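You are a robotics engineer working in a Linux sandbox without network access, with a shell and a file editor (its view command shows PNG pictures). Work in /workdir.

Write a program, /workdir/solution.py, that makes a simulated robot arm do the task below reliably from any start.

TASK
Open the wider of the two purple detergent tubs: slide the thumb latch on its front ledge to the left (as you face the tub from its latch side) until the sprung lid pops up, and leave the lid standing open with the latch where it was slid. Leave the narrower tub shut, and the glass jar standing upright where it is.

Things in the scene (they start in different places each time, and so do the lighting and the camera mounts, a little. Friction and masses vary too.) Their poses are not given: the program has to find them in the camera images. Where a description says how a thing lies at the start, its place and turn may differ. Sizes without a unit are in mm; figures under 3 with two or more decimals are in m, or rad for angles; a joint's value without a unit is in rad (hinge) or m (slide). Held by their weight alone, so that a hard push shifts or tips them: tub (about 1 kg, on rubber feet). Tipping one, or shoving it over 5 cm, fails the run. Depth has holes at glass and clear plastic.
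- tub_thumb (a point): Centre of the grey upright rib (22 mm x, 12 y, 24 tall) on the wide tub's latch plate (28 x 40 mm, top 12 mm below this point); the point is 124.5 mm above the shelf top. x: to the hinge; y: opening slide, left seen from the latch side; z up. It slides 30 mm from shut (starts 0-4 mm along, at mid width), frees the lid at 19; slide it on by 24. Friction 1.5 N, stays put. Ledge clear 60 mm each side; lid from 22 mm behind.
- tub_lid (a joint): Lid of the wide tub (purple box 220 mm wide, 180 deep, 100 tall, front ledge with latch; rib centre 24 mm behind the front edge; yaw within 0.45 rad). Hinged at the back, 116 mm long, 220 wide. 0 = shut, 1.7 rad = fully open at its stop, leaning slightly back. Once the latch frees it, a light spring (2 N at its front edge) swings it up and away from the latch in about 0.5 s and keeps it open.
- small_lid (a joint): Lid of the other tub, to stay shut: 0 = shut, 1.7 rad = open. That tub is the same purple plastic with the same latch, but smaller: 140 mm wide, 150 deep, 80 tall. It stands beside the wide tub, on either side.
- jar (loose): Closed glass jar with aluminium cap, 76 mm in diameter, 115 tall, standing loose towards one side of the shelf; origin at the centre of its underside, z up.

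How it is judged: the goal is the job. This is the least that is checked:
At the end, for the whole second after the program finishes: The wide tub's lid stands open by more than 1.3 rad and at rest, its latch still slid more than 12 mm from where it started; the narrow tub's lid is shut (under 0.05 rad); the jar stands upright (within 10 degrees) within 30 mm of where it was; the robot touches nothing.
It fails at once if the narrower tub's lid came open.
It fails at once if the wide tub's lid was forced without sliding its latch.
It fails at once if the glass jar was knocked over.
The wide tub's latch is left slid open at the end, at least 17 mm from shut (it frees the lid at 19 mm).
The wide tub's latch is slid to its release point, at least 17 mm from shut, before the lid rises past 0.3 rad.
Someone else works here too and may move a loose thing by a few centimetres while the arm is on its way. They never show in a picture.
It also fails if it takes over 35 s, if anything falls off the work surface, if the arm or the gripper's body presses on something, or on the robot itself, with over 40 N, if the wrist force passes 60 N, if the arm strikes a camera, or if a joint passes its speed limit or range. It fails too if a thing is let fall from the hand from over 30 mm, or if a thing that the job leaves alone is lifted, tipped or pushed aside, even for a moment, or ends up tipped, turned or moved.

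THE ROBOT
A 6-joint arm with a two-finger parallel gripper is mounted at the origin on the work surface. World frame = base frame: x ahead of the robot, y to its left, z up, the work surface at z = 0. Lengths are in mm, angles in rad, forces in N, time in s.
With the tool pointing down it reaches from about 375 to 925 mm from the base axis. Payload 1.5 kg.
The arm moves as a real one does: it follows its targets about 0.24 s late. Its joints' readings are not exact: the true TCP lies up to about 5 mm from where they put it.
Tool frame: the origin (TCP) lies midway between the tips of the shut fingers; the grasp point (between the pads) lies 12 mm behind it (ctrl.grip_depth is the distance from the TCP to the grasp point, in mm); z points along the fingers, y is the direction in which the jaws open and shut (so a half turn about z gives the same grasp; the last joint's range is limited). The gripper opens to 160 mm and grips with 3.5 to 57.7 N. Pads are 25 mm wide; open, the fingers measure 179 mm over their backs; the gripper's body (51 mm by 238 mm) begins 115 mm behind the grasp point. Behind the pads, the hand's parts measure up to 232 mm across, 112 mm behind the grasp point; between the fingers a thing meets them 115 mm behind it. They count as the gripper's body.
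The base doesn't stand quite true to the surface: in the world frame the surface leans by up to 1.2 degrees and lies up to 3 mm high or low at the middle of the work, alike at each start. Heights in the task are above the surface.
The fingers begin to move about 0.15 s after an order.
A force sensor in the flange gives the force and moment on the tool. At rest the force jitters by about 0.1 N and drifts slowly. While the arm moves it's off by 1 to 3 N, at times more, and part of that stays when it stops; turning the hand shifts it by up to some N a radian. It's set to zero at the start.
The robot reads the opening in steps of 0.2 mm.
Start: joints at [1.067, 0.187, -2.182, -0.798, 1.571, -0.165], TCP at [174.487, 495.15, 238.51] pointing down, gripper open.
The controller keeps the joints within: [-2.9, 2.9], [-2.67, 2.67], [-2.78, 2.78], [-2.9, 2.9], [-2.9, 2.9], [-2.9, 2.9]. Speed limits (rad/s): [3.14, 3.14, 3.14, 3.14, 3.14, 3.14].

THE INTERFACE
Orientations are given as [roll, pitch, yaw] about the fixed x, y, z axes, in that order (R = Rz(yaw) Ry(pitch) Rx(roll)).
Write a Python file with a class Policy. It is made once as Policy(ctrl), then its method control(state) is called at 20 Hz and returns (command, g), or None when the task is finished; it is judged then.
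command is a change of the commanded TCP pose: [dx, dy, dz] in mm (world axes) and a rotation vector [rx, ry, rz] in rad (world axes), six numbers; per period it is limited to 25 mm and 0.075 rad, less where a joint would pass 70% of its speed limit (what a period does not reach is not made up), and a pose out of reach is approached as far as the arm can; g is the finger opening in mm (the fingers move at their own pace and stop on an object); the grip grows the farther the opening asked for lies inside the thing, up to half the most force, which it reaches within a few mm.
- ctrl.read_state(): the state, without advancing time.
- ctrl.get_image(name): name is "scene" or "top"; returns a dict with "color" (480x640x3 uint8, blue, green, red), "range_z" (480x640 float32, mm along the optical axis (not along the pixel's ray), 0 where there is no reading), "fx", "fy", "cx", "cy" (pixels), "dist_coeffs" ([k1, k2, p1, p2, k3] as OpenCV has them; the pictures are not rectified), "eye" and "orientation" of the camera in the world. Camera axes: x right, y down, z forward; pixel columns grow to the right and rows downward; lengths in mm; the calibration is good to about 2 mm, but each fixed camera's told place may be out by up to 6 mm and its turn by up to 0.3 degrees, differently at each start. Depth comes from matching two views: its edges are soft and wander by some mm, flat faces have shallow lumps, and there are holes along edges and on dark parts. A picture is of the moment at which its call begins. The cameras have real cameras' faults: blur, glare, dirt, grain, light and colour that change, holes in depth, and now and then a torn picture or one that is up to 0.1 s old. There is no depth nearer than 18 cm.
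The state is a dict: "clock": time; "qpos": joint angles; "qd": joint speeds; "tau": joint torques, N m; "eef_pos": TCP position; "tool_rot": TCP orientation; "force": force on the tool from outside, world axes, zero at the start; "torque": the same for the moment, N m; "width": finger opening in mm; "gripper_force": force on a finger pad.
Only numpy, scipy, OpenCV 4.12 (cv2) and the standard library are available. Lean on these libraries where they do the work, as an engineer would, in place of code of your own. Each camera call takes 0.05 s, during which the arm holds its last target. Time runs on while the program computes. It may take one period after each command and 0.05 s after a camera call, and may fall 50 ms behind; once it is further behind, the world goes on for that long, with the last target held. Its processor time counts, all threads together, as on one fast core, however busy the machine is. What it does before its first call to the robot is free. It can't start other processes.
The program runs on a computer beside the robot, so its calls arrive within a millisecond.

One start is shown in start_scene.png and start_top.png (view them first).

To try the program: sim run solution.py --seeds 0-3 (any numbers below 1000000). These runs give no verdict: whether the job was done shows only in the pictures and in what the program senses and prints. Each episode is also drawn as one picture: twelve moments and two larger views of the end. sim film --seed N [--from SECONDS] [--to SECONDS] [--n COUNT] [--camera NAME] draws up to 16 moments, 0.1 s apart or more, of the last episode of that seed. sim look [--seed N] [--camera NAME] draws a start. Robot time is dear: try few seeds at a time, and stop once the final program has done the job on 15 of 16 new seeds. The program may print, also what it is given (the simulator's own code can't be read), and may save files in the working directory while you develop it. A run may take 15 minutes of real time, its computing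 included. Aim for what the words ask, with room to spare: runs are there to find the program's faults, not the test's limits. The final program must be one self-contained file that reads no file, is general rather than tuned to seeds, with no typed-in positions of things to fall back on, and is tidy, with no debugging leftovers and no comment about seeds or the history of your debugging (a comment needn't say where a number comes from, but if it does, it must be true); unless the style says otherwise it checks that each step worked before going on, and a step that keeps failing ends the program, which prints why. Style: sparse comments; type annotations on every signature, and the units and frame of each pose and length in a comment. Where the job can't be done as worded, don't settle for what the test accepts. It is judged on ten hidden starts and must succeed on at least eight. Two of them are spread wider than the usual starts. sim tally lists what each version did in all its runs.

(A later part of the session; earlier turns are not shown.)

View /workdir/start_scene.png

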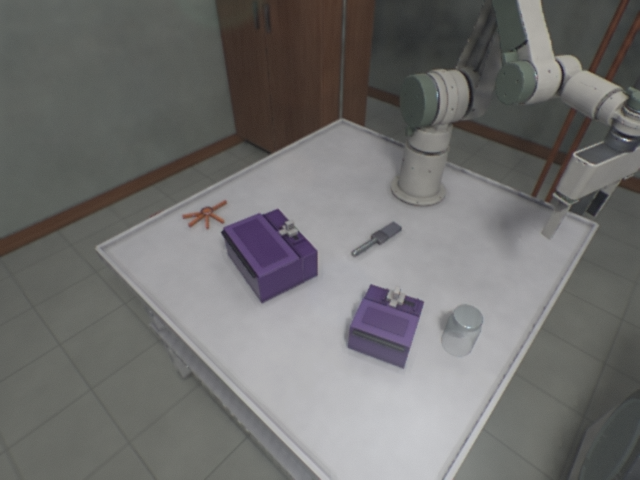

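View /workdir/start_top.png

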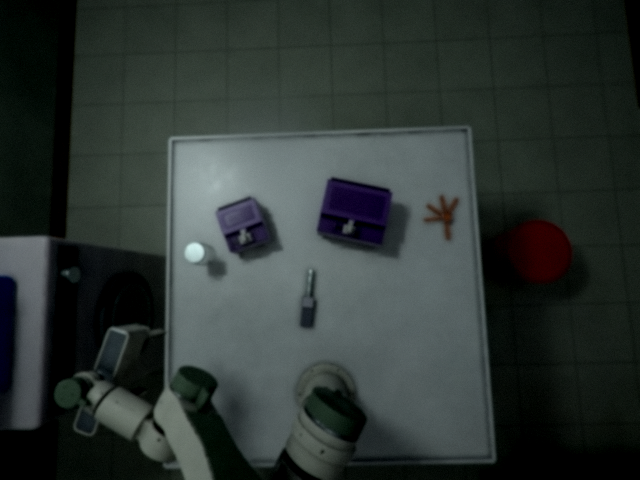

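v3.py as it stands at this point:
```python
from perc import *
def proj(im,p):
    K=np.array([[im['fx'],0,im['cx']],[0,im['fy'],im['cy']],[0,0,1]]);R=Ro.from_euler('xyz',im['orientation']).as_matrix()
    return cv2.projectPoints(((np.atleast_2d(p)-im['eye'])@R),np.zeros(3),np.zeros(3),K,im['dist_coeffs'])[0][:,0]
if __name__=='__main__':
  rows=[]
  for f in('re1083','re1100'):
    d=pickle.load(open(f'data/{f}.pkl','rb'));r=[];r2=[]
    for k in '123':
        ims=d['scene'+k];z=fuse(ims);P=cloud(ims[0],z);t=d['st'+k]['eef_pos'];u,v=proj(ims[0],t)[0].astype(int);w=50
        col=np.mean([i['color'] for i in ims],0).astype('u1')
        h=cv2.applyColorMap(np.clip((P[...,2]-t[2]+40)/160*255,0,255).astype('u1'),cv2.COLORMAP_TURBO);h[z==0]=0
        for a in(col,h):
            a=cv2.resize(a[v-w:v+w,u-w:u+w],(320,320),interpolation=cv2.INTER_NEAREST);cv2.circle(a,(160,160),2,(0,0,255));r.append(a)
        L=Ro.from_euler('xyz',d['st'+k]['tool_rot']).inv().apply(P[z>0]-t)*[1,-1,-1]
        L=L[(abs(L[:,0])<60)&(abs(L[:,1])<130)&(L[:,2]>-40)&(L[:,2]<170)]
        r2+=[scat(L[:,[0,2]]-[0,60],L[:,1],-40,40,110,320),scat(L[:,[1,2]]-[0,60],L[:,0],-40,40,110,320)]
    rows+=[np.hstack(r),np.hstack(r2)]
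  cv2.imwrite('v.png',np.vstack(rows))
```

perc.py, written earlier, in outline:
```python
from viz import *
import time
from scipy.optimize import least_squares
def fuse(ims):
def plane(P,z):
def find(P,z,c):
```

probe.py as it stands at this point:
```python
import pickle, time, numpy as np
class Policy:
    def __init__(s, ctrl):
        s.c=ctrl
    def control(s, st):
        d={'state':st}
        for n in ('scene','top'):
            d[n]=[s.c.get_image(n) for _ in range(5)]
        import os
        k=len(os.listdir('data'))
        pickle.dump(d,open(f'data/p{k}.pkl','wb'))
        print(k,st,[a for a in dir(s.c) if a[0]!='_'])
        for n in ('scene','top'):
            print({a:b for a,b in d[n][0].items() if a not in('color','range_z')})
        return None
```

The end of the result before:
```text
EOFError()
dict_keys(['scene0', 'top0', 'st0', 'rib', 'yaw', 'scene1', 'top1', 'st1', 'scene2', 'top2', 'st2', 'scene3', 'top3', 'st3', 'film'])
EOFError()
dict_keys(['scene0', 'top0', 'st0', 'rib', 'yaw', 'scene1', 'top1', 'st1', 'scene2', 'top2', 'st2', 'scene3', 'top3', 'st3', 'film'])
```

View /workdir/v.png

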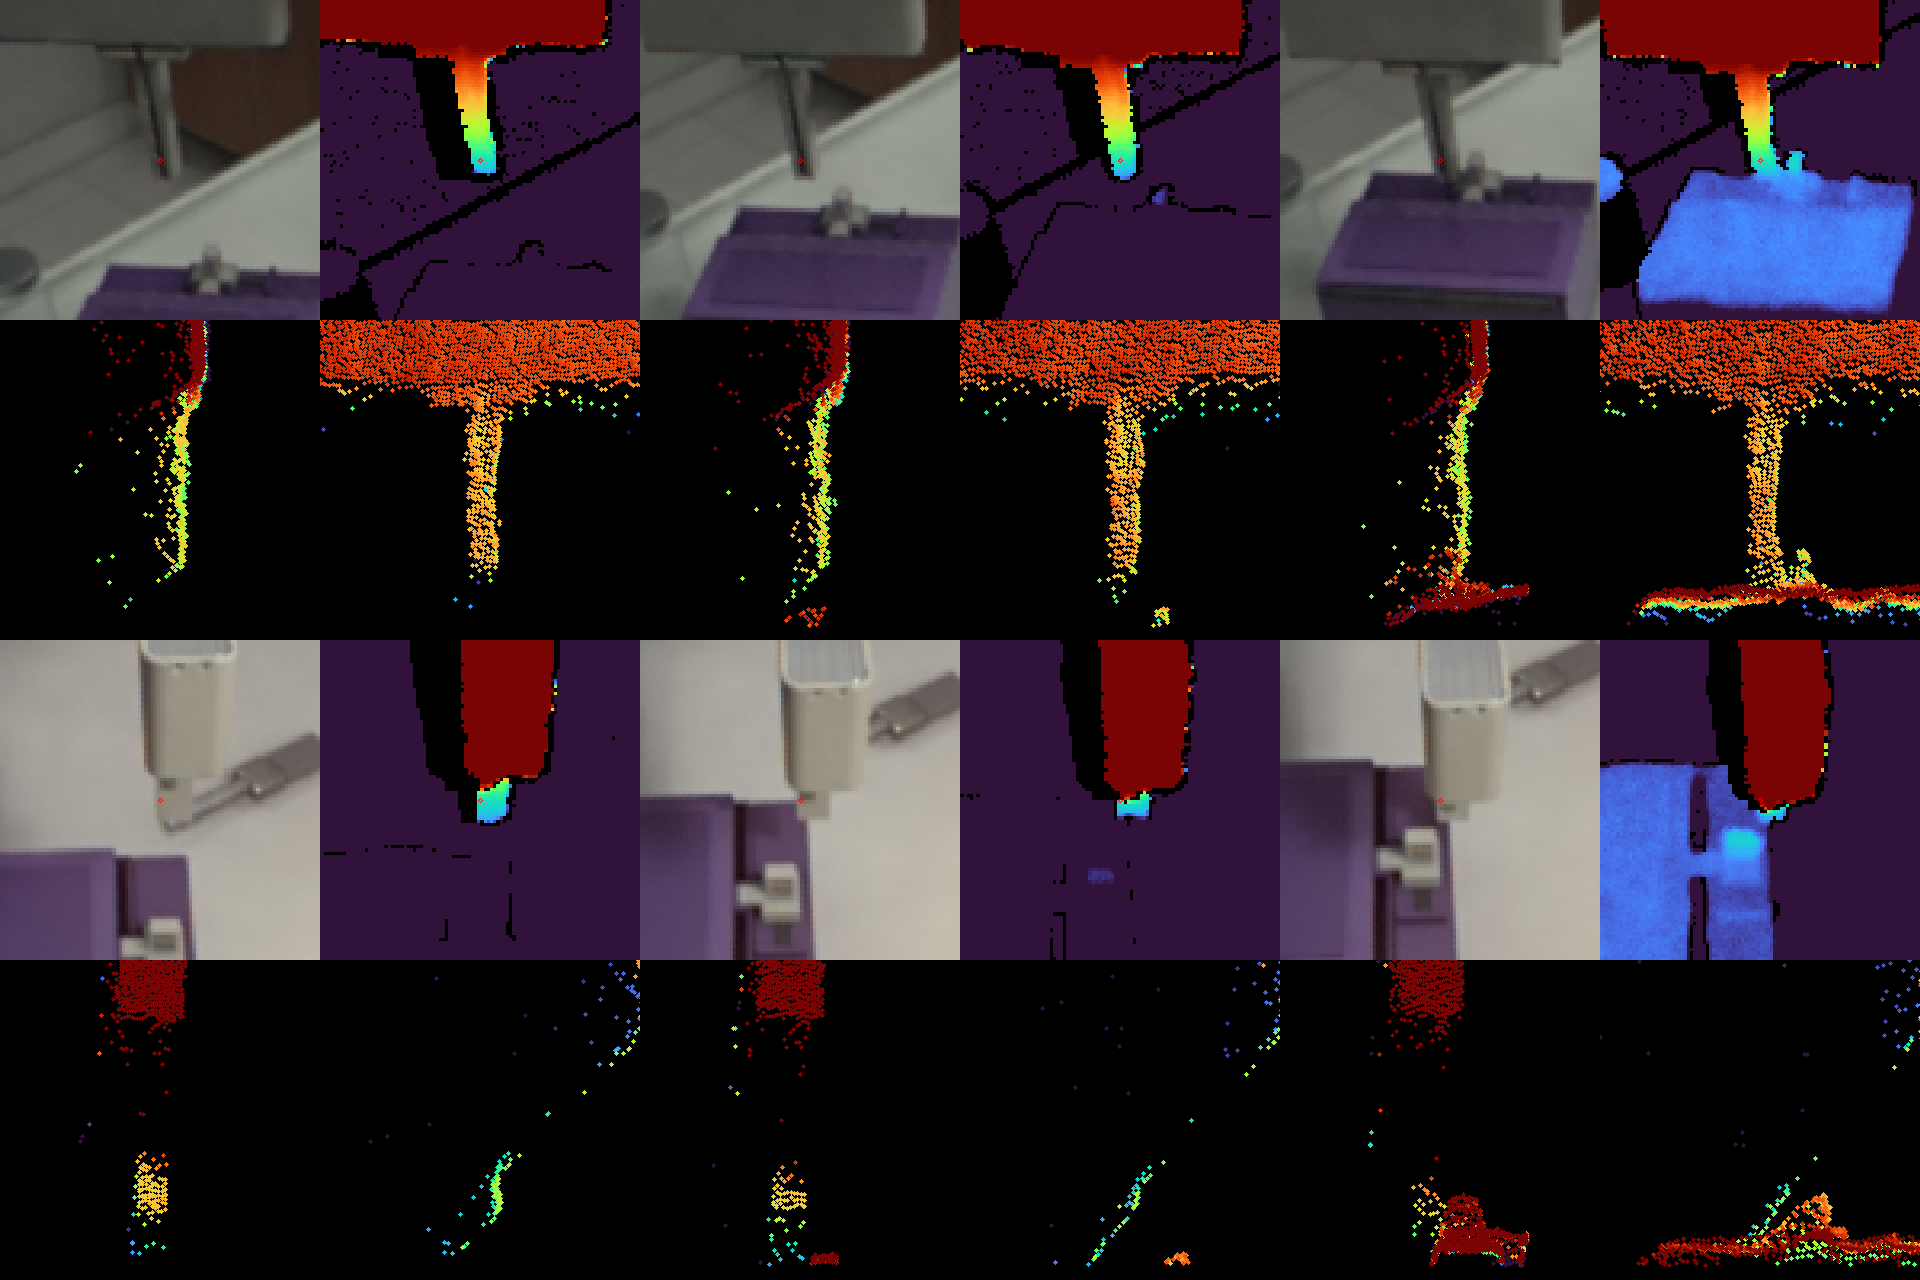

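```bash
cd /workdir; cat > v4.py <<'E'
from v3 import *
np.set_printoptions(suppress=True,precision=2,linewidth=150)
for f in('re1100','re1083'):
    d=pickle.load(open(f'data/{f}.pkl','rb'));print(f,len(d['film']))
    for k in '0123':print(d['st'+k]['clock'],d['st'+k]['force'],d['st'+k]['qpos'],d['st'+k]['width'])
u=None
E
python3 v4.py
```

```text
re1100 0
0.3 [ 0.13 -0.51 -0.41] [ 1.07  0.19 -2.19 -0.79  1.57 -0.17] 160.024
6.15 [-2.45 -0.03  0.19] [ 0.01  0.36 -1.99 -0.78  1.57  0.86] 0.482
7.95 [-2.65 -0.31 -0.1 ] [ 0.01  0.48 -2.05 -0.96  1.57  0.86] 0.482
10.05 [-2.47 -0.84  0.31] [ 0.01  0.58 -2.07 -1.08  1.57  0.86] 0.482
re1083 0
0.3 [-0.47 -0.14 -0.25] [ 1.07  0.19 -2.19 -0.79  1.57 -0.17] 160.024
6.7167 [-2.26 -0.47 -0.37] [-0.72  0.38 -2.   -0.8   1.57 -1.35] 0.482
8.5167 [-2.43 -0.8   0.41] [-0.72  0.5  -2.05 -0.99  1.57 -1.35] 0.482
10.6167 [-1.82 -0.47 -0.08] [-0.72  0.6  -2.08 -1.1   1.57 -1.35] 0.482
```

```bash
cd /workdir; cat > solution.py <<'E'
"""Open the wide detergent tub by pushing its latch rib aside with the shut fingers.

Units are mm, rad, N and s. Frames:
  world  the robot's base frame.
  seen   the world as a camera reports it, a few mm off the world frame.
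  tub    origin at the centre of the wide tub's underside; x to the hinge,
         y the way the latch opens, z up.
"""
from dataclasses import dataclass
from typing import Any, Generator, Iterator, Optional

import cv2
import numpy as np
from scipy.optimize import least_squares
from scipy.spatial.transform import Rotation

Array = np.ndarray
Steps = Iterator[Array]  # one command per period: [mm, rad], world axes

PERIOD = 0.05  # s
LAST_TRY = 22.0  # s, after this a new try would not end in time
TRIES = 3

# The wide tub: mm, tub frame.
HALF_SIZE = np.array([90.0, 110.0])
LID_TOP = 110.0
HINGE_X, HINGE_Z = 90.0, 105.0
RIB_X = -66.0
RIB_HALF_Y = 6.0
LATCH_FREE, LATCH_GOAL, LATCH_END = 19.0, 27.0, 30.0  # from shut

# The shut fingers: mm, tool frame.
FINGER_HALF_X, FINGER_HALF_Y = 12.5, 9.5

# TCP waypoints: mm, tub frame. They lie a little in front of the rib's centre, clear of the lid.
SIGHT_POINT = np.array([RIB_X - 4.0, -30.0, 180.0])
HOVER_POINT = np.array([RIB_X - 4.0, -30.0, 152.0])
PUSH_POINT = np.array([RIB_X - 4.0, -30.0, 123.0])
PARK_POINT = np.array([RIB_X - 30.0, -30.0, 230.0])

PUSH_SPEED = 8.0  # mm/s
POP_DELAY = 0.15  # s, from the lid's release until a picture shows it
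FORCE_LIMIT = 5.5  # N, less than shifts or tips the tub
HOLD = np.zeros(6)


class StepFailed(Exception):
    """A step did not work."""


@dataclass
class Tub:
    origin: Array  # mm, seen frame
    axes: Rotation  # tub frame to seen frame
    yaw: float  # rad, seen frame

    def to_seen(self, points: Array) -> Array:
        """mm, tub frame to seen frame."""
        return self.axes.apply(points) + self.origin

    def to_local(self, points: Array) -> Array:
        """mm, seen frame to tub frame."""
        return (points - self.origin) @ self.axes.as_matrix()


@dataclass
class View:
    depth: Array  # mm along the optical axis, 0 where unknown
    points: Array  # mm, seen frame, one per pixel
    solid: Array  # pixels with a depth that lie off the soft edges
    color: Array
    eye: Array  # mm, seen frame


class Camera:
    def __init__(self, ctrl: Any, name: str) -> None:
        self.ctrl = ctrl
        self.name = name
        self.rays: Optional[Array] = None  # seen frame, mm per mm of depth

    def depth(self) -> Array:
        """One depth picture, mm along the optical axis."""
        return self.ctrl.get_image(self.name)["range_z"]

    def look(self) -> View:
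        """The per-pixel median of three pictures."""
        image = self.ctrl.get_image(self.name)
        if self.rays is None:
            self.rays = pixel_rays(image)
        stack = np.sort([image["range_z"], self.depth(), self.depth()], axis=0)
        depth = np.where(stack[1] > 0, stack[1], stack[2])
        kernel = np.ones((3, 3), np.uint8)
        spread = cv2.dilate(depth, kernel) - cv2.erode(np.where(depth > 0, depth, np.float32(1e6)), kernel)
        eye = np.asarray(image["eye"], float)
        return View(depth, self.rays * depth[..., None] + eye, (depth > 0) & (spread < 22.0), image["color"], eye)


def pixel_rays(image: dict) -> Array:
    """Each pixel's ray in the seen frame, mm per mm of depth."""
    rows, cols = image["range_z"].shape
    matrix = np.array([[image["fx"], 0, image["cx"]], [0, image["fy"], image["cy"]], [0, 0, 1]])
    pixels = np.dstack(np.meshgrid(np.arange(cols), np.arange(rows))).astype(np.float32)
    flat = cv2.undistortPoints(pixels.reshape(-1, 1, 2), matrix, np.asarray(image["dist_coeffs"], float))
    rays = np.dstack([flat.reshape(rows, cols, 2), np.ones((rows, cols))])
    return rays @ Rotation.from_euler("xyz", image["orientation"]).as_matrix().T


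def turned(points: Array, yaw: float) -> Array:
    """2-D points (mm) expressed in axes turned by yaw (rad)."""
    c, s = np.cos(yaw), np.sin(yaw)
    return points @ np.array([[c, -s], [s, c]])


def inside(points: Array, low: tuple, high: tuple) -> Array:
    """Mask of the points in a box; mm, all in one frame."""
    return np.all((points > low) & (points < high), axis=-1)


def fit_surface(view: View) -> Array:
    """The work surface as z = a x + b y + c: [a, b, c], mm, seen frame."""
    points = view.points[::4, ::4][view.solid[::4, ::4]]
    points = points[inside(points, (150, -900, -35), (950, 900, 35))]
    if len(points) < 300:
        raise StepFailed("the work surface is not in view")
    design = np.c_[points[:, :2], np.ones(len(points))]
    keep = np.ones(len(points), bool)
    for tolerance in (12.0, 6.0, 4.0, 4.0):
        plane = np.linalg.lstsq(design[keep], points[keep, 2], rcond=None)[0]
        keep = np.abs(design @ plane - points[:, 2]) < tolerance
    return plane


def match_outline(top: Array) -> Array:
    """Coarse [x, y, yaw] of the tub-sized rectangle best filled by 2-D points; mm, rad, seen frame."""
    cell, half = 6.0, 26  # mm; cells
    corner = top.min(axis=0) - half * cell
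    index = ((top - corner) / cell).astype(int)
    grid = np.zeros(index.max(axis=0) + half + 1, np.float32)
    grid[index[:, 0], index[:, 1]] = 1.0
    offsets = np.moveaxis(np.mgrid[-half:half + 1, -half:half + 1], 0, -1) * cell
    best_fill, best = 0.0, np.zeros(3)
    for yaw in np.arange(0.0, np.pi, 0.08):
        shape = np.all(np.abs(turned(offsets, yaw)) < HALF_SIZE, axis=-1).astype(np.float32)
        _, fill, _, (j, i) = cv2.minMaxLoc(cv2.filter2D(grid, -1, shape / shape.sum(), borderType=cv2.BORDER_CONSTANT))
        if fill > best_fill:
            best_fill, best = fill, np.r_[corner + (np.array([i, j]) + 0.5) * cell, yaw]
    if best_fill < 0.55:
        raise StepFailed("nothing in view has the wide tub's size and height")
    return best


def outline_distance(points: Array, pose: Array) -> Array:
    """Signed distance (mm, outside positive) of 2-D points from the tub's outline at [x, y, yaw], seen frame."""
    return (np.abs(turned(points - pose[:2], pose[2])) - HALF_SIZE).max(axis=1)


def refine_outline(pose: Array, walls: Array, top: Array) -> Array:
    """[x, y, yaw] that puts the wall points on the outline and the top points within it; mm, rad, seen frame."""
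    def misfit(guess: Array, on: Array, within: Array) -> Array:
        return np.r_[outline_distance(on, guess), np.maximum(outline_distance(within, guess), 0.0)]

    for gate in (16.0, 7.0):
        near = tuple(points[np.abs(outline_distance(points, pose)) < gate] for points in (walls, top))
        if len(near[0]) < 100:
            raise StepFailed("the wide tub's walls are hidden")
        pose = least_squares(misfit, pose, args=near, loss="soft_l1", f_scale=2.0, x_scale=[1, 1, 0.01], max_nfev=15).x
    return pose


def find_tub(view: View, surface: Array) -> Tub:
    """The shut wide tub's pose in the seen frame."""
    usable = view.solid & inside(view.points, (200, -900, -30), (1100, 900, 150))
    points, colors = view.points[usable], view.color[usable].astype(float)
    xy = points[:, :2]
    height = points[:, 2] - xy @ surface[:2] - surface[2]
    on_top = (height > 95) & (height < 117)  # the narrow tub's lid lies below this band
    if on_top.sum() < 300:
        raise StepFailed("nothing in view is as tall as the wide tub")
    pose = refine_outline(match_outline(xy[on_top]), xy[(height > 15) & (height < 88)], xy[on_top])

    within = on_top & (outline_distance(xy, pose) < 0)
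    blue, green, red = np.median(colors[within], axis=0) / np.median(colors[np.abs(height) < 5], axis=0)
    if green > 0.95 * (blue + red) / 2:
        raise StepFailed("the box of the wide tub's size is not purple")

    # The latch is on the ledge, which lies lower than the lid.
    along = turned(xy - pose[:2], pose[2])[:, 0]
    ends = [height[within & (np.abs(along - x) < 14)] for x in (RIB_X, -RIB_X)]
    if min(map(len, ends)) < 30:
        raise StepFailed("an end of the wide tub is hidden")
    step = np.median(ends[1]) - np.median(ends[0])
    if abs(step) < 4.0:
        raise StepFailed("the wide tub's ledge cannot be told from its lid")
    yaw = float(np.angle(np.sign(step) * np.exp(1j * pose[2])))
    lean = Rotation.from_rotvec([surface[1], -surface[0], 0.0])
    return Tub(np.r_[pose[:2], pose[:2] @ surface[:2] + surface[2]], lean * Rotation.from_euler("z", yaw), yaw)


def sight_fingers(view: View, tcp: Array, yaw: float) -> Array:
    """Seen minus reported TCP (mm, world axes), with the shut fingers at yaw (rad) facing the camera.

    tcp is the reported position, mm, world frame.
    """
    axes = Rotation.from_euler("z", yaw)
    points = (view.points[view.depth > 0] - tcp) @ axes.as_matrix()
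    points = points[inside(points, (-20, -35, -25), (45, 35, 85))]
    shank = points[points[:, 2] > 25]
    if len(shank) < 40:
        raise StepFailed("the fingers are not in view")
    face_x = np.median(shank[:, 0])
    face = points[np.abs(points[:, 0] - face_x) < 4.0]
    middle_y = np.percentile(face[:, 1], [10, 90]).mean()
    heights = np.sort(face[np.abs(face[:, 1] - middle_y) < FINGER_HALF_Y, 2])
    if len(heights) < 30:
        raise StepFailed("the fingers are partly hidden")
    offset = np.array([face_x - FINGER_HALF_X, middle_y, heights[2]])
    if np.abs(offset).max() > 20.0:
        raise StepFailed("the fingers are seen too far from where the joints put them")
    return axes.apply(offset)


def lid_angle(view: View, tub: Tub) -> float:
    """The wide tub's lid angle in rad; 0 if no raised lid is seen."""
    points = tub.to_local(view.points[view.depth > 0])
    points = points[inside(points, (-20, -HALF_SIZE[1], LID_TOP + 25), (150, HALF_SIZE[1], 260))]
    forward, up = HINGE_X - points[:, 0], points[:, 2] - HINGE_Z
    outer = np.abs(np.hypot(forward, up) - 95.0) < 25.0
    return float(np.median(np.arctan2(up, forward)[outer])) if outer.sum() >= 40 else 0.0


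class Policy:
    def __init__(self, ctrl: Any) -> None:
        self.ctrl = ctrl
        self.camera = Camera(ctrl, "scene")
        self.state: dict = {}
        self.surface = np.zeros(3)  # as fit_surface gives it
        self.offset = np.zeros(3)  # seen minus reported TCP: mm, world axes
        self.steps = self.run()

    def control(self, state: dict) -> Optional[tuple[Array, float]]:
        self.state = state
        command = next(self.steps, None)
        return None if command is None else (command, 0.0)

    def run(self) -> Steps:
        try:
            tub = yield from self.first_look()
            yield from self.calibrate(tub)
            tub = yield from self.open_latch()
            yield from self.confirm_open(tub)
        except StepFailed as failure:
            print(f"Stopped: {failure}.")

    # Steps of the task

    def first_look(self) -> Generator[Array, None, Tub]:
        self.surface = fit_surface(self.camera.look())
        return (yield from self.locate())

    def locate(self) -> Generator[Array, None, Tub]:
        for _ in range(TRIES):
            try:
                tub = find_tub(self.camera.look(), self.surface)
            except StepFailed as failure:
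                reason = failure
                yield HOLD
            else:
                yield HOLD
                return tub
        raise reason

    def calibrate(self, tub: Tub) -> Steps:
        """Show the fingers to the camera near the latch, so that camera and joint errors cancel."""
        for sidestep in (0.0, -35.0, 35.0):  # mm, across the line of sight
            point = tub.to_seen(SIGHT_POINT)
            toward = self.camera.look().eye - point
            yaw = float(np.arctan2(toward[1], toward[0]))
            yield from self.move(point + sidestep * np.array([-np.sin(yaw), np.cos(yaw), 0.0]), yaw, 400.0)
            try:
                self.offset = sight_fingers(self.camera.look(), self.state["eef_pos"], yaw)
                return
            except StepFailed as failure:
                reason = failure
        raise reason

    def open_latch(self) -> Generator[Array, None, Tub]:
        for _ in range(TRIES):
            tub = yield from self.locate()
            tub = yield from self.hover(tub)
            try:
                tub = yield from self.lower(tub)
                yield from self.push(tub)
            except StepFailed as failure:
                reason = failure
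                print(f"Backing off: {failure}.")
                yield from self.lift(tub)
                if lid_angle(self.camera.look(), tub) > 0.3:
                    return tub
                if self.state["clock"] > LAST_TRY:
                    break
            else:
                yield from self.lift(tub)
                return tub
        raise reason

    def hover(self, tub: Tub) -> Generator[Array, None, Tub]:
        """Stand just above the latch's right side, following the tub if someone moves it."""
        for _ in range(TRIES):
            yield from self.move_in(tub, HOVER_POINT, 150.0)
            aimed, tub = tub, (yield from self.locate())
            if np.linalg.norm(tub.to_local(aimed.to_seen(HOVER_POINT)) - HOVER_POINT) < 4.0:
                return tub
        raise StepFailed("the tub keeps moving")

    def lower(self, tub: Tub) -> Generator[Array, None, Tub]:
        yield from self.move_in(tub, PUSH_POINT, 30.0, guarded=True)
        tub = yield from self.locate()
        if np.linalg.norm(self.tip(tub) - PUSH_POINT) > 5.0:
            raise StepFailed("the tub moved while the fingers came down")
        return tub

    def push(self, tub: Tub) -> Steps:
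        """Push the rib to the left; the lid's release marks how far the latch has come."""
        view = self.camera.look()
        lid = view.solid & inside(tub.to_local(view.points), (-10, -95, LID_TOP - 8), (50, 95, LID_TOP + 8))
        left = tub.axes.apply([0.0, 1.0, 0.0])
        rest_force = self.state["force"]
        sent = self.latch_travel(tub)  # commanded travel: mm from shut
        goal = LATCH_END + 4.0
        lifted_at: list[float] = []  # travel at each successive picture of a lifted lid
        while sent < goal:
            if np.linalg.norm(self.state["force"] - rest_force) > FORCE_LIMIT:
                yield from self.halt(left * (sent - self.latch_travel(tub)))
                if len(lifted_at) < 2:
                    raise StepFailed("the fingers met too much resistance")
                return
            travel = self.latch_travel(tub)
            step = PUSH_SPEED * PERIOD * (2.0 if sent < -4.0 else 1.0)
            if len(lifted_at) < 2 and travel > LATCH_FREE - 10.0:
                step *= 2.0  # the picture takes up a second period
                depth = self.camera.depth()[lid]
                changed = (depth > 0) & (np.abs(depth - view.depth[lid]) > 8.0)
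                lifted_at = lifted_at + [travel] if changed.mean() > 0.4 else []
                if len(lifted_at) == 2:
                    goal = lifted_at[0] - PUSH_SPEED * POP_DELAY + LATCH_GOAL - LATCH_FREE
            sent += step
            yield np.r_[left * step, 0.0, 0.0, 0.0]
        yield from self.settle()
        if len(lifted_at) < 2:
            raise StepFailed("the lid did not rise")

    def lift(self, tub: Tub) -> Steps:
        """Draw back from the rib, then rise above it."""
        clear = self.tip(tub) - [0.0, 5.0, 0.0]
        yield from self.move_in(tub, clear, 40.0)
        yield from self.move_in(tub, np.r_[clear[:2], HOVER_POINT[2]], 100.0)

    def confirm_open(self, tub: Tub) -> Steps:
        yield from self.move_in(tub, PARK_POINT, 200.0)
        for _ in range(TRIES):
            angle = lid_angle(self.camera.look(), tub)
            if angle > 1.4:
                print(f"The wide tub's lid stands open at {angle:.2f} rad.")
                return
            yield HOLD
        raise StepFailed(f"the lid is seen at only {angle:.2f} rad")

    # Motion

    def tip(self, tub: Tub) -> Array:
        """The TCP: mm, tub frame."""
        return tub.to_local(self.state["eef_pos"] + self.offset)

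    def latch_travel(self, tub: Tub) -> float:
        """Where the fingers would hold the latch: mm from shut."""
        return float(self.tip(tub)[1]) + FINGER_HALF_Y + RIB_HALF_Y

    def move_in(self, tub: Tub, point: Array, speed: float, guarded: bool = False) -> Steps:
        """Move the TCP to a point (mm, tub frame) at a mean speed in mm/s, the jaws' axis along the slide."""
        yield from self.move(tub.to_seen(point) - self.offset, tub.yaw, speed, guarded)

    def move(self, target: Array, yaw: float, speed: float, guarded: bool = False) -> Steps:
        """Move the TCP, pointing down, to target (mm) and yaw (rad), world frame, at a mean speed in mm/s."""
        bearing = np.arctan2(target[1], target[0])
        yaw = bearing + (yaw - bearing + np.pi / 2) % np.pi - np.pi / 2  # keeps the last joint in range
        rest_force = self.state["force"]
        for correction in range(TRIES + 1):
            start = self.state["eef_pos"]
            turn = (Rotation.from_euler("xyz", [np.pi, 0.0, yaw])
                    * Rotation.from_euler("xyz", self.state["tool_rot"]).inv()).as_rotvec()
            distance, angle = np.linalg.norm(target - start), np.linalg.norm(turn)
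            if distance < 1.5 and angle < 0.02:
                return
            if correction == TRIES:
                raise StepFailed(f"the arm stays {distance:.0f} mm and {angle:.2f} rad from its target")
            count = int(np.ceil(max(distance / speed, angle / 0.9, 0.2) / PERIOD))
            share = np.linspace(0.0, 1.0, count + 1)
            share = share ** 2 * (3.0 - 2.0 * share)
            path = arc(start, target, share)
            for i in range(count):
                if guarded and np.linalg.norm(self.state["force"] - rest_force) > FORCE_LIMIT:
                    yield from self.halt(path[i] - self.state["eef_pos"])
                    raise StepFailed("the fingers touched something on the way")
                yield np.r_[path[i + 1] - path[i], turn * (share[i + 1] - share[i])]
            yield from self.settle()

    def halt(self, lead: Array) -> Steps:
        """Stop by taking back the command's lead over the arm (mm, world axes)."""
        yield np.r_[-lead, 0.0, 0.0, 0.0]
        yield from self.settle()

    def settle(self) -> Steps:
        for waited in range(20):
            before = self.state["eef_pos"]
            yield HOLD
            still = np.linalg.norm(self.state["eef_pos"] - before) < 0.15 and np.abs(self.state["qd"]).max() < 0.03
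            if waited >= 5 and still:
                return


def arc(start: Array, end: Array, share: Array) -> Array:
    """Points at the given shares of a path that curves round the robot's base; mm, world frame."""
    ends = np.array([[np.hypot(x, y), np.arctan2(y, x), z] for x, y, z in (start, end)])
    radius, bearing, z = (ends[0] + share[:, None] * (ends[1] - ends[0])).T
    return np.c_[radius * np.cos(bearing), radius * np.sin(bearing), z]
E
cat > off.py <<'E'
import pickle,time,numpy as np,solution as S
np.set_printoptions(suppress=True,precision=1,linewidth=150)
class C:
    def __init__(s,ims):s.ims=ims;s.i=0
    def get_image(s,n):s.i+=1;return s.ims[s.i%len(s.ims)]
def view(ims):return S.Camera(C(ims),'x').look()
def rep(v,sf):
    t=time.process_time();tub=S.find_tub(v,sf);t=time.process_time()-t
    L=tub.to_local(v.points[v.depth>0]);r=L[S.inside(L,(-95,-14,128),(-40,45,145))]
    print(tub.origin,round(np.degrees(tub.yaw),1),'ribworld',tub.to_seen([-66,0,124.5]),'rib',np.median(r,0),len(r),'t%.2f'%t)
if __name__=='__main__':
  for k in range(4):
    d=pickle.load(open(f'data/p{k}.pkl','rb'))
    for sl in(slice(0,3),slice(2,5)):
        v=view(d['scene'][sl]);rep(v,S.fit_surface(v))
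  for f in('re1083','re1100'):
    d=pickle.load(open(f'data/{f}.pkl','rb'));sf=S.fit_surface(view(d['scene0']))
    for k in '0123':
        v=view(d['scene'+k]);rep(v,sf)
        if f=='re1083' and k in'12':print('  sight',S.sight_fingers(v,d['st'+k]['eef_pos'],d['yaw']))
E
python3 off.py
```

```text
[ 476.8 -284.8   -7.7] -0.0 ribworld [ 410.4 -285.8  116.6] rib [-63.8   8.3 130.9] 18 t0.07
[ 476.2 -285.2   -7.8] -0.0 ribworld [ 409.8 -286.3  116.5] rib [-62.1   8.5 132. ] 18 t0.23
[662.3  61.6  -6.1] -48.4 ribworld [618.3 109.  119. ] rib [-72.8   6.8 132.3] 26 t0.16
[662.8  61.2  -6.1] -48.1 ribworld [618.4 108.4 119. ] rib [-73.2   7.5 132.2] 31 t0.24
[ 541.4 -263.4  -10.4] 35.5 ribworld [ 487.4 -303.3  113.5] rib [-61.5   3.1 132.7] 22 t0.20
[ 541.8 -264.3  -10.4] 35.3 ribworld [ 487.7 -304.   113.5] rib [-58.2   3.7 133.9] 17 t0.25
[593.2 174.    2.3] -30.9 ribworld [536.9 206.2 127.4] rib [-71.3   4.  133.2] 43 t0.22
[593.1 174.    2.2] -31.1 ribworld [536.9 206.4 127.4] rib [-69.8   3.9 134. ] 50 t0.24
[ 541.4 -263.4  -10.4] 35.5 ribworld [ 487.4 -303.3  113.5] rib [-61.5   3.1 132.7] 22 t0.07
[ 541.6 -263.5  -10.4] 35.2 ribworld [ 487.4 -303.2  113.5] rib [-60.3   2.9 133.2] 21 t0.25
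  sight [0.1 2.9 0.7]
[ 541.9 -264.1  -10.4] 35.3 ribworld [ 487.8 -303.8  113.5] rib [-59.    2.7 133.2] 15 t0.25
  sight [-0.6  4.5  0.2]
[ 541.2 -262.8  -10.4] 35.6 ribworld [ 487.2 -302.8  113.5] rib [-59.6   2.  133.5] 21 t0.25
[662.3  61.6  -6.1] -48.4 ribworld [618.3 109.  119. ] rib [-72.8   6.8 132.3] 26 t0.08
[662.4  61.6  -6.1] -48.3 ribworld [618.3 108.9 119. ] rib [-72.8   6.9 133.3] 30 t0.25
[679.   52.6  -6.2] -48.3 ribworld [634.8 100.  118.9] rib [-71.7   6.1 132.5] 45 t0.24
[679.   52.5  -6.2] -48.2 ribworld [634.8  99.8 118.9] rib [-73.9   5.8 132.3] 44 t0.24
```

```bash
cd /workdir; cat > v5.py <<'E'
from off import *
from perc import scat
import cv2
rows=[[],[],[]]
for k in range(4):
    d=pickle.load(open(f'data/p{k}.pkl','rb'));v=view(d['scene']);tub=S.find_tub(v,S.fit_surface(v))
    L=tub.to_local(v.points[v.solid]);L=L[S.inside(L,(-130,-130,10),(130,130,150))]
    q=240/130;P=lambda x,y:(int(240+x*q),int(240-y*q))
    a=scat(L[:,:2],L[:,2],60,140);cv2.rectangle(a,P(-90,-110),P(90,110),(255,)*3);cv2.rectangle(a,P(-77,-6),P(-55,6),(255,)*3)
    b=scat(L[:,[0,2]]-[0,70],L[:,1],-120,120);cv2.rectangle(b,P(-90,-70),P(90,30),(255,)*3);cv2.rectangle(b,P(-77,42.5),P(-55,66.5),(255,)*3)
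    c=scat(L[:,[1,2]]-[0,70],L[:,0],-100,100);cv2.rectangle(c,P(-110,-70),P(110,30),(255,)*3);cv2.rectangle(c,P(-6,42.5),P(6,66.5),(255,)*3)
    for r,x in zip(rows,(a,b,c)):r.append(x)
cv2.imwrite('v.png',np.vstack([np.hstack(r) for r in rows]))
E
python3 v5.py
```

View /workdir/v.png

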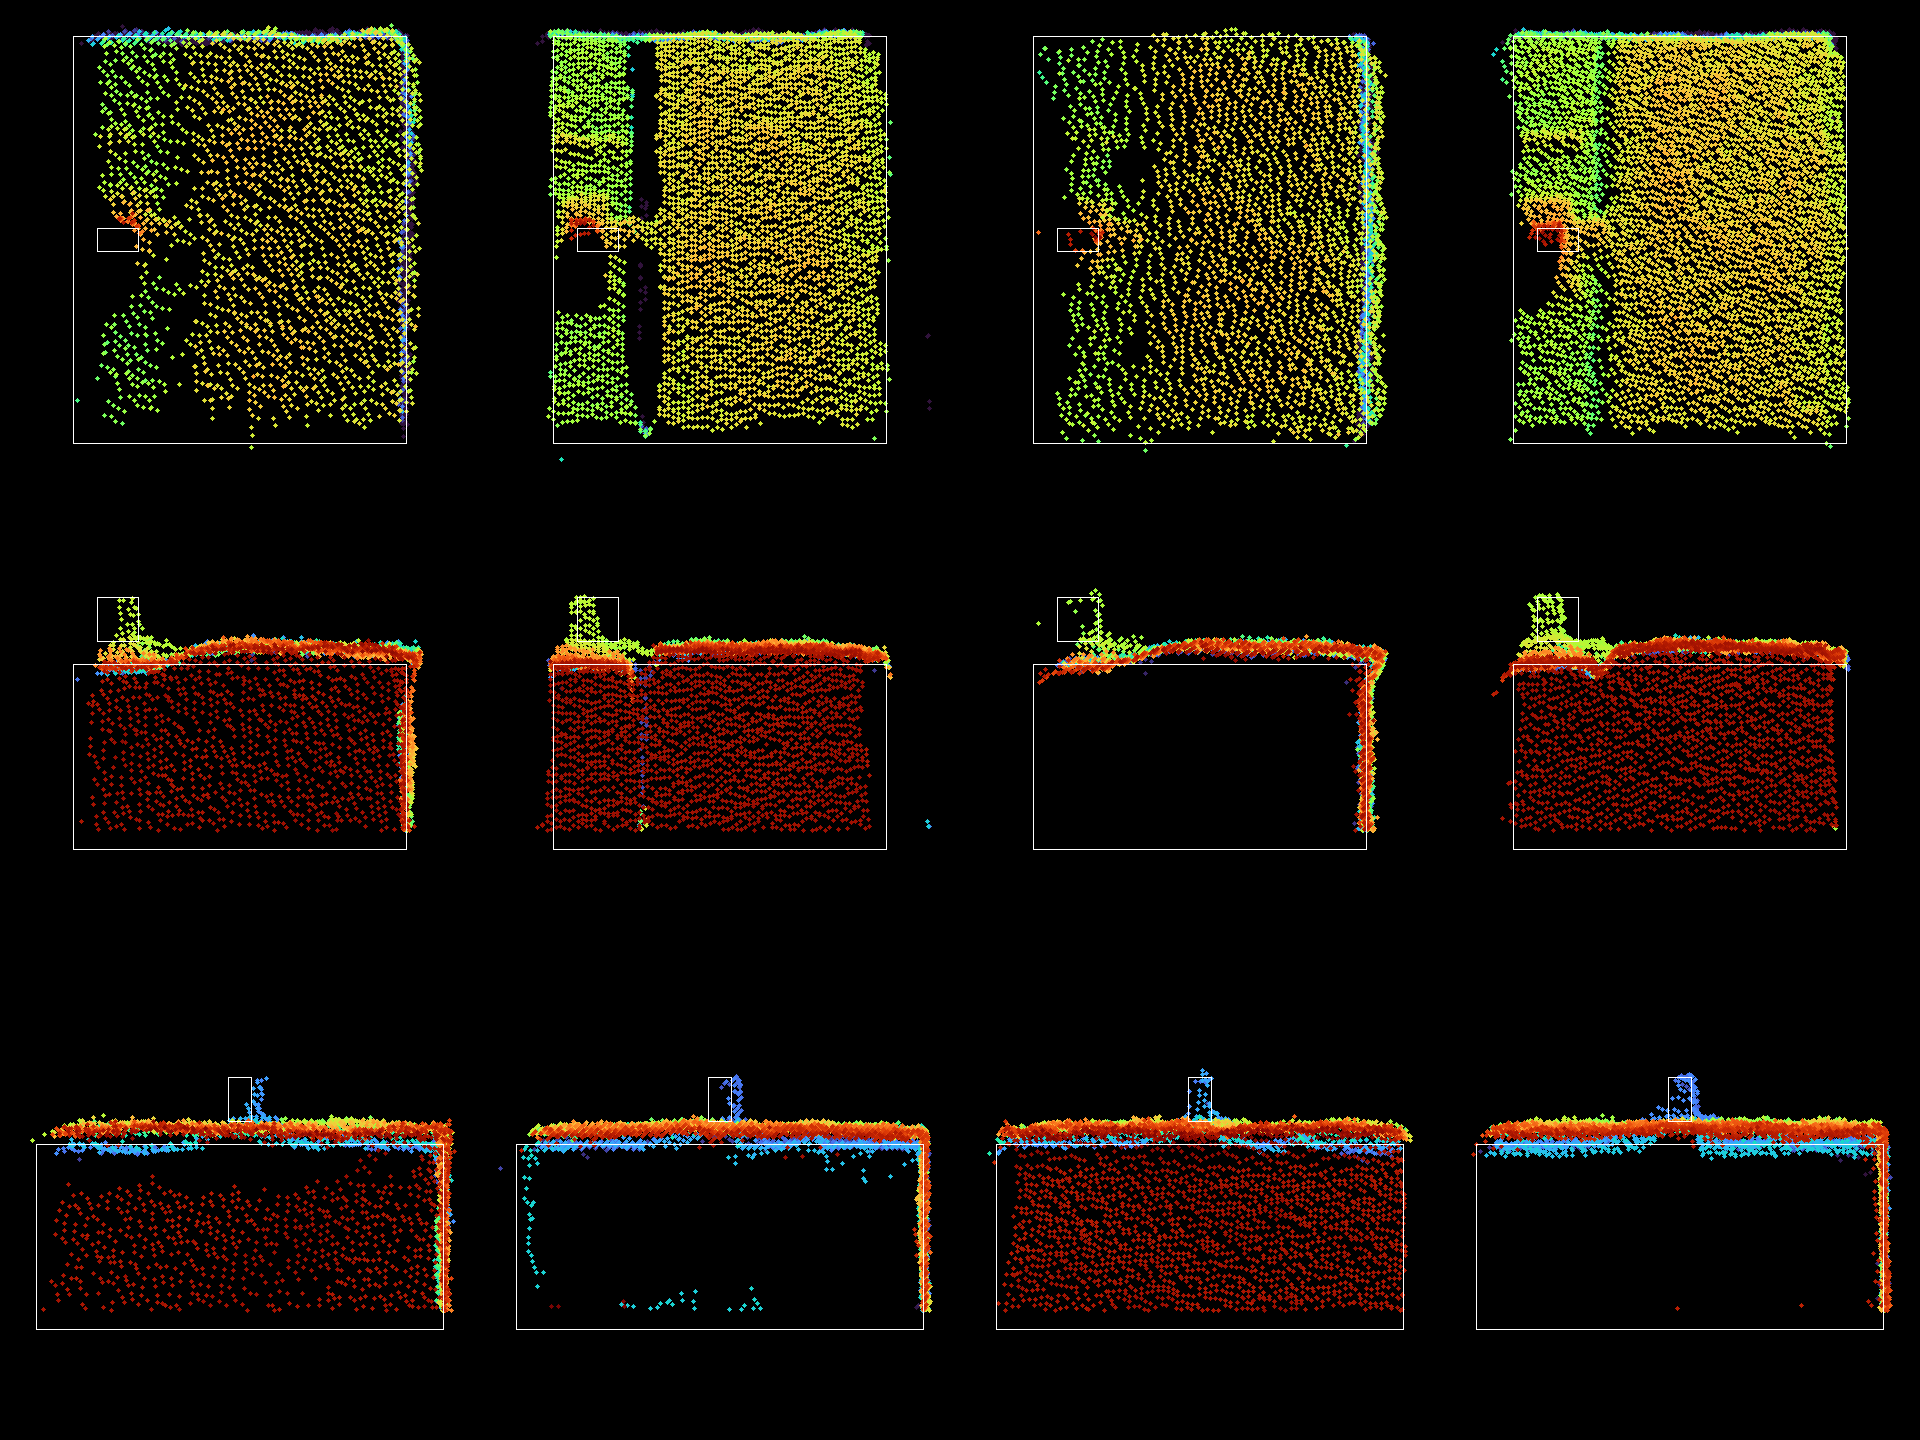

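```bash
cd /workdir; python3 - <<'E'
s=open('solution.py').read()
a=s.index('def outline_distance');b=s.index('def sight_fingers')
s=s[:a]+'''def outline_distance(points: Array, pose: Array, overhang: float = 0.0) -> Array:
    """Signed distance (mm, outside positive) of 2-D points from the tub's outline at [x, y, yaw], seen frame.

    overhang lengthens the outline at the back, in mm.
    """
    shift = np.array([overhang / 2, 0.0])
    return (np.abs(turned(points - pose[:2], pose[2]) - shift) - HALF_SIZE - shift).max(axis=1)


def refine_outline(pose: Array, walls: Array, top: Array) -> Array:
    """[x, y, yaw] that puts the wall points on the outline and the top points within it; mm, rad, seen frame."""
    def misfit(guess: Array, on: Array, within: Array) -> Array:
        return np.r_[outline_distance(on, guess), np.maximum(outline_distance(within, guess, HINGE_OVERHANG), 0.0)]

    for gate in (18.0, 7.0):
        on = walls[np.abs(outline_distance(walls, pose)) < gate]
        within = top[np.abs(outline_distance(top, pose, HINGE_OVERHANG)) < gate]
        if len(on) < 100:
            raise StepFailed("the wide tub's walls are hidden")
        pose = least_squares(misfit, pose, args=(on, within), loss="soft_l1", f_scale=2.0,
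                             x_scale=[1, 1, 0.01], max_nfev=15).x
    return pose


def find_tub(view: View, surface: Array) -> Tub:
    """The shut wide tub's pose in the seen frame."""
    usable = (view.depth > 0) & inside(view.points, (200, -900, -30), (1100, 900, 150))
    points, colors, solid = view.points[usable], view.color[usable], view.solid[usable]
    xy = points[:, :2]
    height = points[:, 2] - xy @ surface[:2] - surface[2]
    on_top = (height > 96) & (height < 117)  # the narrow tub's lid lies below this band
    if (on_top & solid).sum() < 300:
        raise StepFailed("nothing in view is as tall as the wide tub")
    pose = match_outline(xy[on_top & solid])

    within = solid & (height > 90) & (outline_distance(xy, pose) < 0)
    blue, green, red = np.median(colors[within], axis=0) / np.median(colors[np.abs(height) < 5], axis=0)
    if green > 0.95 * (blue + red) / 2:
        raise StepFailed("the box of the wide tub's size is not purple")

    # The latch is on the ledge, which lies lower than the lid.
    along = turned(xy - pose[:2], pose[2])[:, 0]
    ends = [height[within & (np.abs(along - x) < 18)] for x in (-60.0, 60.0)]
    if min(map(len, ends)) < 30:
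        raise StepFailed("an end of the wide tub is hidden")
    step = np.median(ends[1]) - np.median(ends[0])
    if abs(step) < 3.0:
        raise StepFailed("the wide tub's ledge cannot be told from its lid")
    if step < 0:
        pose[2] -= np.pi

    x, y, yaw = refine_outline(pose, xy[solid & (height > 15) & (height < 88)], xy[on_top])
    lean = Rotation.from_rotvec([surface[1], -surface[0], 0.0])
    return Tub(np.array([x, y, surface @ [x, y, 1.0]]), lean * Rotation.from_euler("z", yaw), yaw)


'''+s[b:]
s=s.replace("HINGE_X, HINGE_Z = 90.0, 105.0\n","HINGE_X, HINGE_Z = 90.0, 105.0\nHINGE_OVERHANG = 8.0\n")
open('solution.py','w').write(s)
E
python3 off.py
cat > tail.py <<'E'

import pickle as _pk
_P=Policy
class Policy(_P):
    def __init__(s,c):
        super().__init__(c); s.log=[]; s.ph=''; s.views={}; s.tubs=[]
    def control(s,st):
        r=super().control(st)
        s.log.append((s.ph,st,None if r is None else r[0]))
        if r is None:
            top=Camera(s.ctrl,'top').look(); sc=s.camera.look()
            s.views['top']=(top.depth,top.color); s.views['end']=(sc.depth,sc.color)
            _pk.dump(dict(log=s.log,views=s.views,tubs=[(t.origin,t.axes,t.yaw) for t in s.tubs],off=s.offset,scene=s.ctrl.get_image('scene'),top=s.ctrl.get_image('top')),open('data/run_%d_%d.pkl'%tuple(sc.eye[:2]*10),'wb'))
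            print('file run_%d_%d'%tuple(sc.eye[:2]*10))
        return r
    def locate(s):
        t=yield from super().locate(); s.tubs.append(t)
        print('%.1f tub'%s.state['clock'],t.origin.round(1),round(t.yaw,3)); return t
    def calibrate(s,t):
        s.ph='cal'; yield from super().calibrate(t); print('offset',s.offset.round(1)); s.ph='hov'
    def lower(s,t):
        s.ph='low'; return (yield from super().lower(t))
    def push(s,t):
        s.ph='push'; v=s.camera.look(); s.views['pre']=(v.depth,v.color)
        g=super().push(t); loc={}
        for c in g:
            loc=dict(g.gi_frame.f_locals); yield c
        print('%.1f lifted'%s.state['clock'],np.round(loc['lifted_at'],1),'goal %.1f end %.1f'%(loc['goal'],s.latch_travel(t)),'tip',s.tip(t).round(1)); s.ph='after'
E
cat solution.py tail.py > dev.py; sim run dev.py --seeds 0-3
```

```text
[ 476.3 -284.8   -7.7] 0.0 ribworld [ 409.9 -285.9  116.5] rib [-63.3   8.4 130.9] 18 t0.07
[ 475.7 -285.3   -7.8] -0.0 ribworld [ 409.3 -286.3  116.5] rib [-61.6   8.5 132. ] 18 t0.23
[660.2  63.9  -6.1] -48.5 ribworld [616.3 111.4 119.1] rib [-69.7   6.8 132.3] 26 t0.20
[658.4  66.   -6.1] -48.2 ribworld [614.1 113.2 119.1] rib [-66.7   7.4 132.2] 31 t0.25
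[ 540.6 -263.   -10.4] 35.5 ribworld [ 486.5 -302.8  113.5] rib [-61.    2.2 132.7] 22 t0.23
[ 540.9 -263.8  -10.4] 35.3 ribworld [ 486.8 -303.5  113.5] rib [-57.8   2.8 133.9] 17 t0.24
[587.5 177.3   2.3] -30.9 ribworld [531.2 209.5 127.5] rib [-64.8   4.1 133.2] 43 t0.22
[587.7 177.2   2.3] -31.0 ribworld [531.6 209.5 127.4] rib [-63.6   3.9 134. ] 50 t0.24
[ 540.6 -263.   -10.4] 35.5 ribworld [ 486.5 -302.8  113.5] rib [-61.    2.2 132.7] 22 t0.07
[ 541.1 -263.6  -10.4] 35.2 ribworld [ 486.9 -303.2  113.5] rib [-59.8   2.6 133.2] 21 t0.24
  sight [0.1 2.9 0.7]
[ 541.1 -263.7  -10.4] 35.3 ribworld [ 487.  -303.5  113.5] rib [-58.5   2.  133.2] 15 t0.25
  sight [-0.6  4.5  0.2]
[ 540.8 -263.1  -10.4] 35.6 ribworld [ 486.8 -303.1  113.5] rib [-59.1   2.  133.5] 21 t0.25
[660.2  63.9  -6.1] -48.5 ribworld [616.3 111.4 119.1] rib [-69.7   6.8 132.3] 26 t0.07
[659.1  65.3  -6.1] -48.4 ribworld [615.  112.7 119.1] rib [-67.8   6.8 133.3] 30 t0.25
[675.7  56.3  -6.2] -48.4 ribworld [631.6 103.7 119. ] rib [-66.8   6.  132.5] 45 t0.24
[675.5  56.4  -6.2] -48.3 ribworld [631.4 103.7 119. ] rib [-68.7   5.6 132.3] 45 t0.25
seed 0: ran (16.91 s, 0.26 s of it while the program computed)
  peaks (forces smoothed over 0.04 s; joint_speed as a share of its limit): {'wrist_N': 3.65, 'joint_speed': 0.4}
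  printed:
    0.4 tub [587.7 177.2   2.3] -0.544
    offset [-8.4 -0.4  6.4]
    3.8 tub [587.9 177.    2.3] -0.547
    5.8 tub [587.7 176.9   2.3] -0.54
    7.3 tub [587.4 177.2   2.3] -0.542
    12.3 lifted [19.1 19.9] goal 25.9 end 26.0 tip [-69.6  10.5 123. ]
    The wide tub's lid stands open at 1.73 rad.
    file run_10810_4971
seed 1: ran (17.74 s, 0.24 s of it while the program computed)
  peaks (forces smoothed over 0.04 s; joint_speed as a share of its limit): {'wrist_N': 3.9, 'joint_speed': 0.31}
  printed:
    0.4 tub [ 541.2 -263.7  -10.4] 0.617
    offset [ 1.6  1.9 -0.7]
    5.7 tub [ 541.3 -263.7  -10.4] 0.619
    6.9 tub [ 540.4 -262.9  -10.4] 0.616
    8.5 tub [ 540.6 -263.   -10.4] 0.623
    13.2 lifted [17.2 18. ] goal 24.0 end 24.2 tip [-70.3   8.7 122.8]
    The wide tub's lid stands open at 1.75 rad.
    file run_10838_4761
seed 2: ran (17.71 s, 0.26 s of it while the program computed)
  peaks (forces smoothed over 0.04 s; joint_speed as a share of its limit): {'wrist_N': 3.32, 'joint_speed': 0.41}; upsets: ['tub was moved 19 mm at 3.3 s']
  printed:
    0.4 tub [659.2  65.3  -6.1] -0.843
    offset [-4.2  4.6 -5.8]
    4.2 tub [676.4  55.4  -6.2] -0.844
    6.6 tub [676.8  54.9  -6.2] -0.841
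    8.2 tub [675.1  56.8  -6.2] -0.84
    13.1 lifted [18.  18.8] goal 24.8 end 24.6 tip [-67.4   9.1 123. ]
    The wide tub's lid stands open at 1.67 rad.
    file run_11003_5034
seed 3: ran (18.13 s, 0.23 s of it while the program computed)
  peaks (forces smoothed over 0.04 s; joint_speed as a share of its limit): {'wrist_N': 3.99, 'joint_speed': 0.4}; upsets: ['tub was moved 25 mm at 2.4 s']
  printed:
    0.4 tub [ 475.5 -285.2   -7.7] 0.0
    offset [0.9 0.1 4.7]
    5.6 tub [ 463.5 -263.4   -7.6] 0.007
    7.4 tub [ 463.2 -262.9   -7.6] -0.0
    9.0 tub [ 463.3 -263.4   -7.6] 0.003
    13.6 lifted [16.5 17.4] goal 23.3 end 23.4 tip [-70.2   7.9 122.9]
    The wide tub's lid stands open at 1.75 rad.
    file run_10995_4880
seed 0 drawn, picture: /workdir/pics/film_10_0.png
seed 1 drawn, picture: /workdir/pics/film_10_1.png
seed 2 drawn, picture: /workdir/pics/film_10_2.png
seed 3 drawn, picture: /workdir/pics/film_10_3.png
4 run
```

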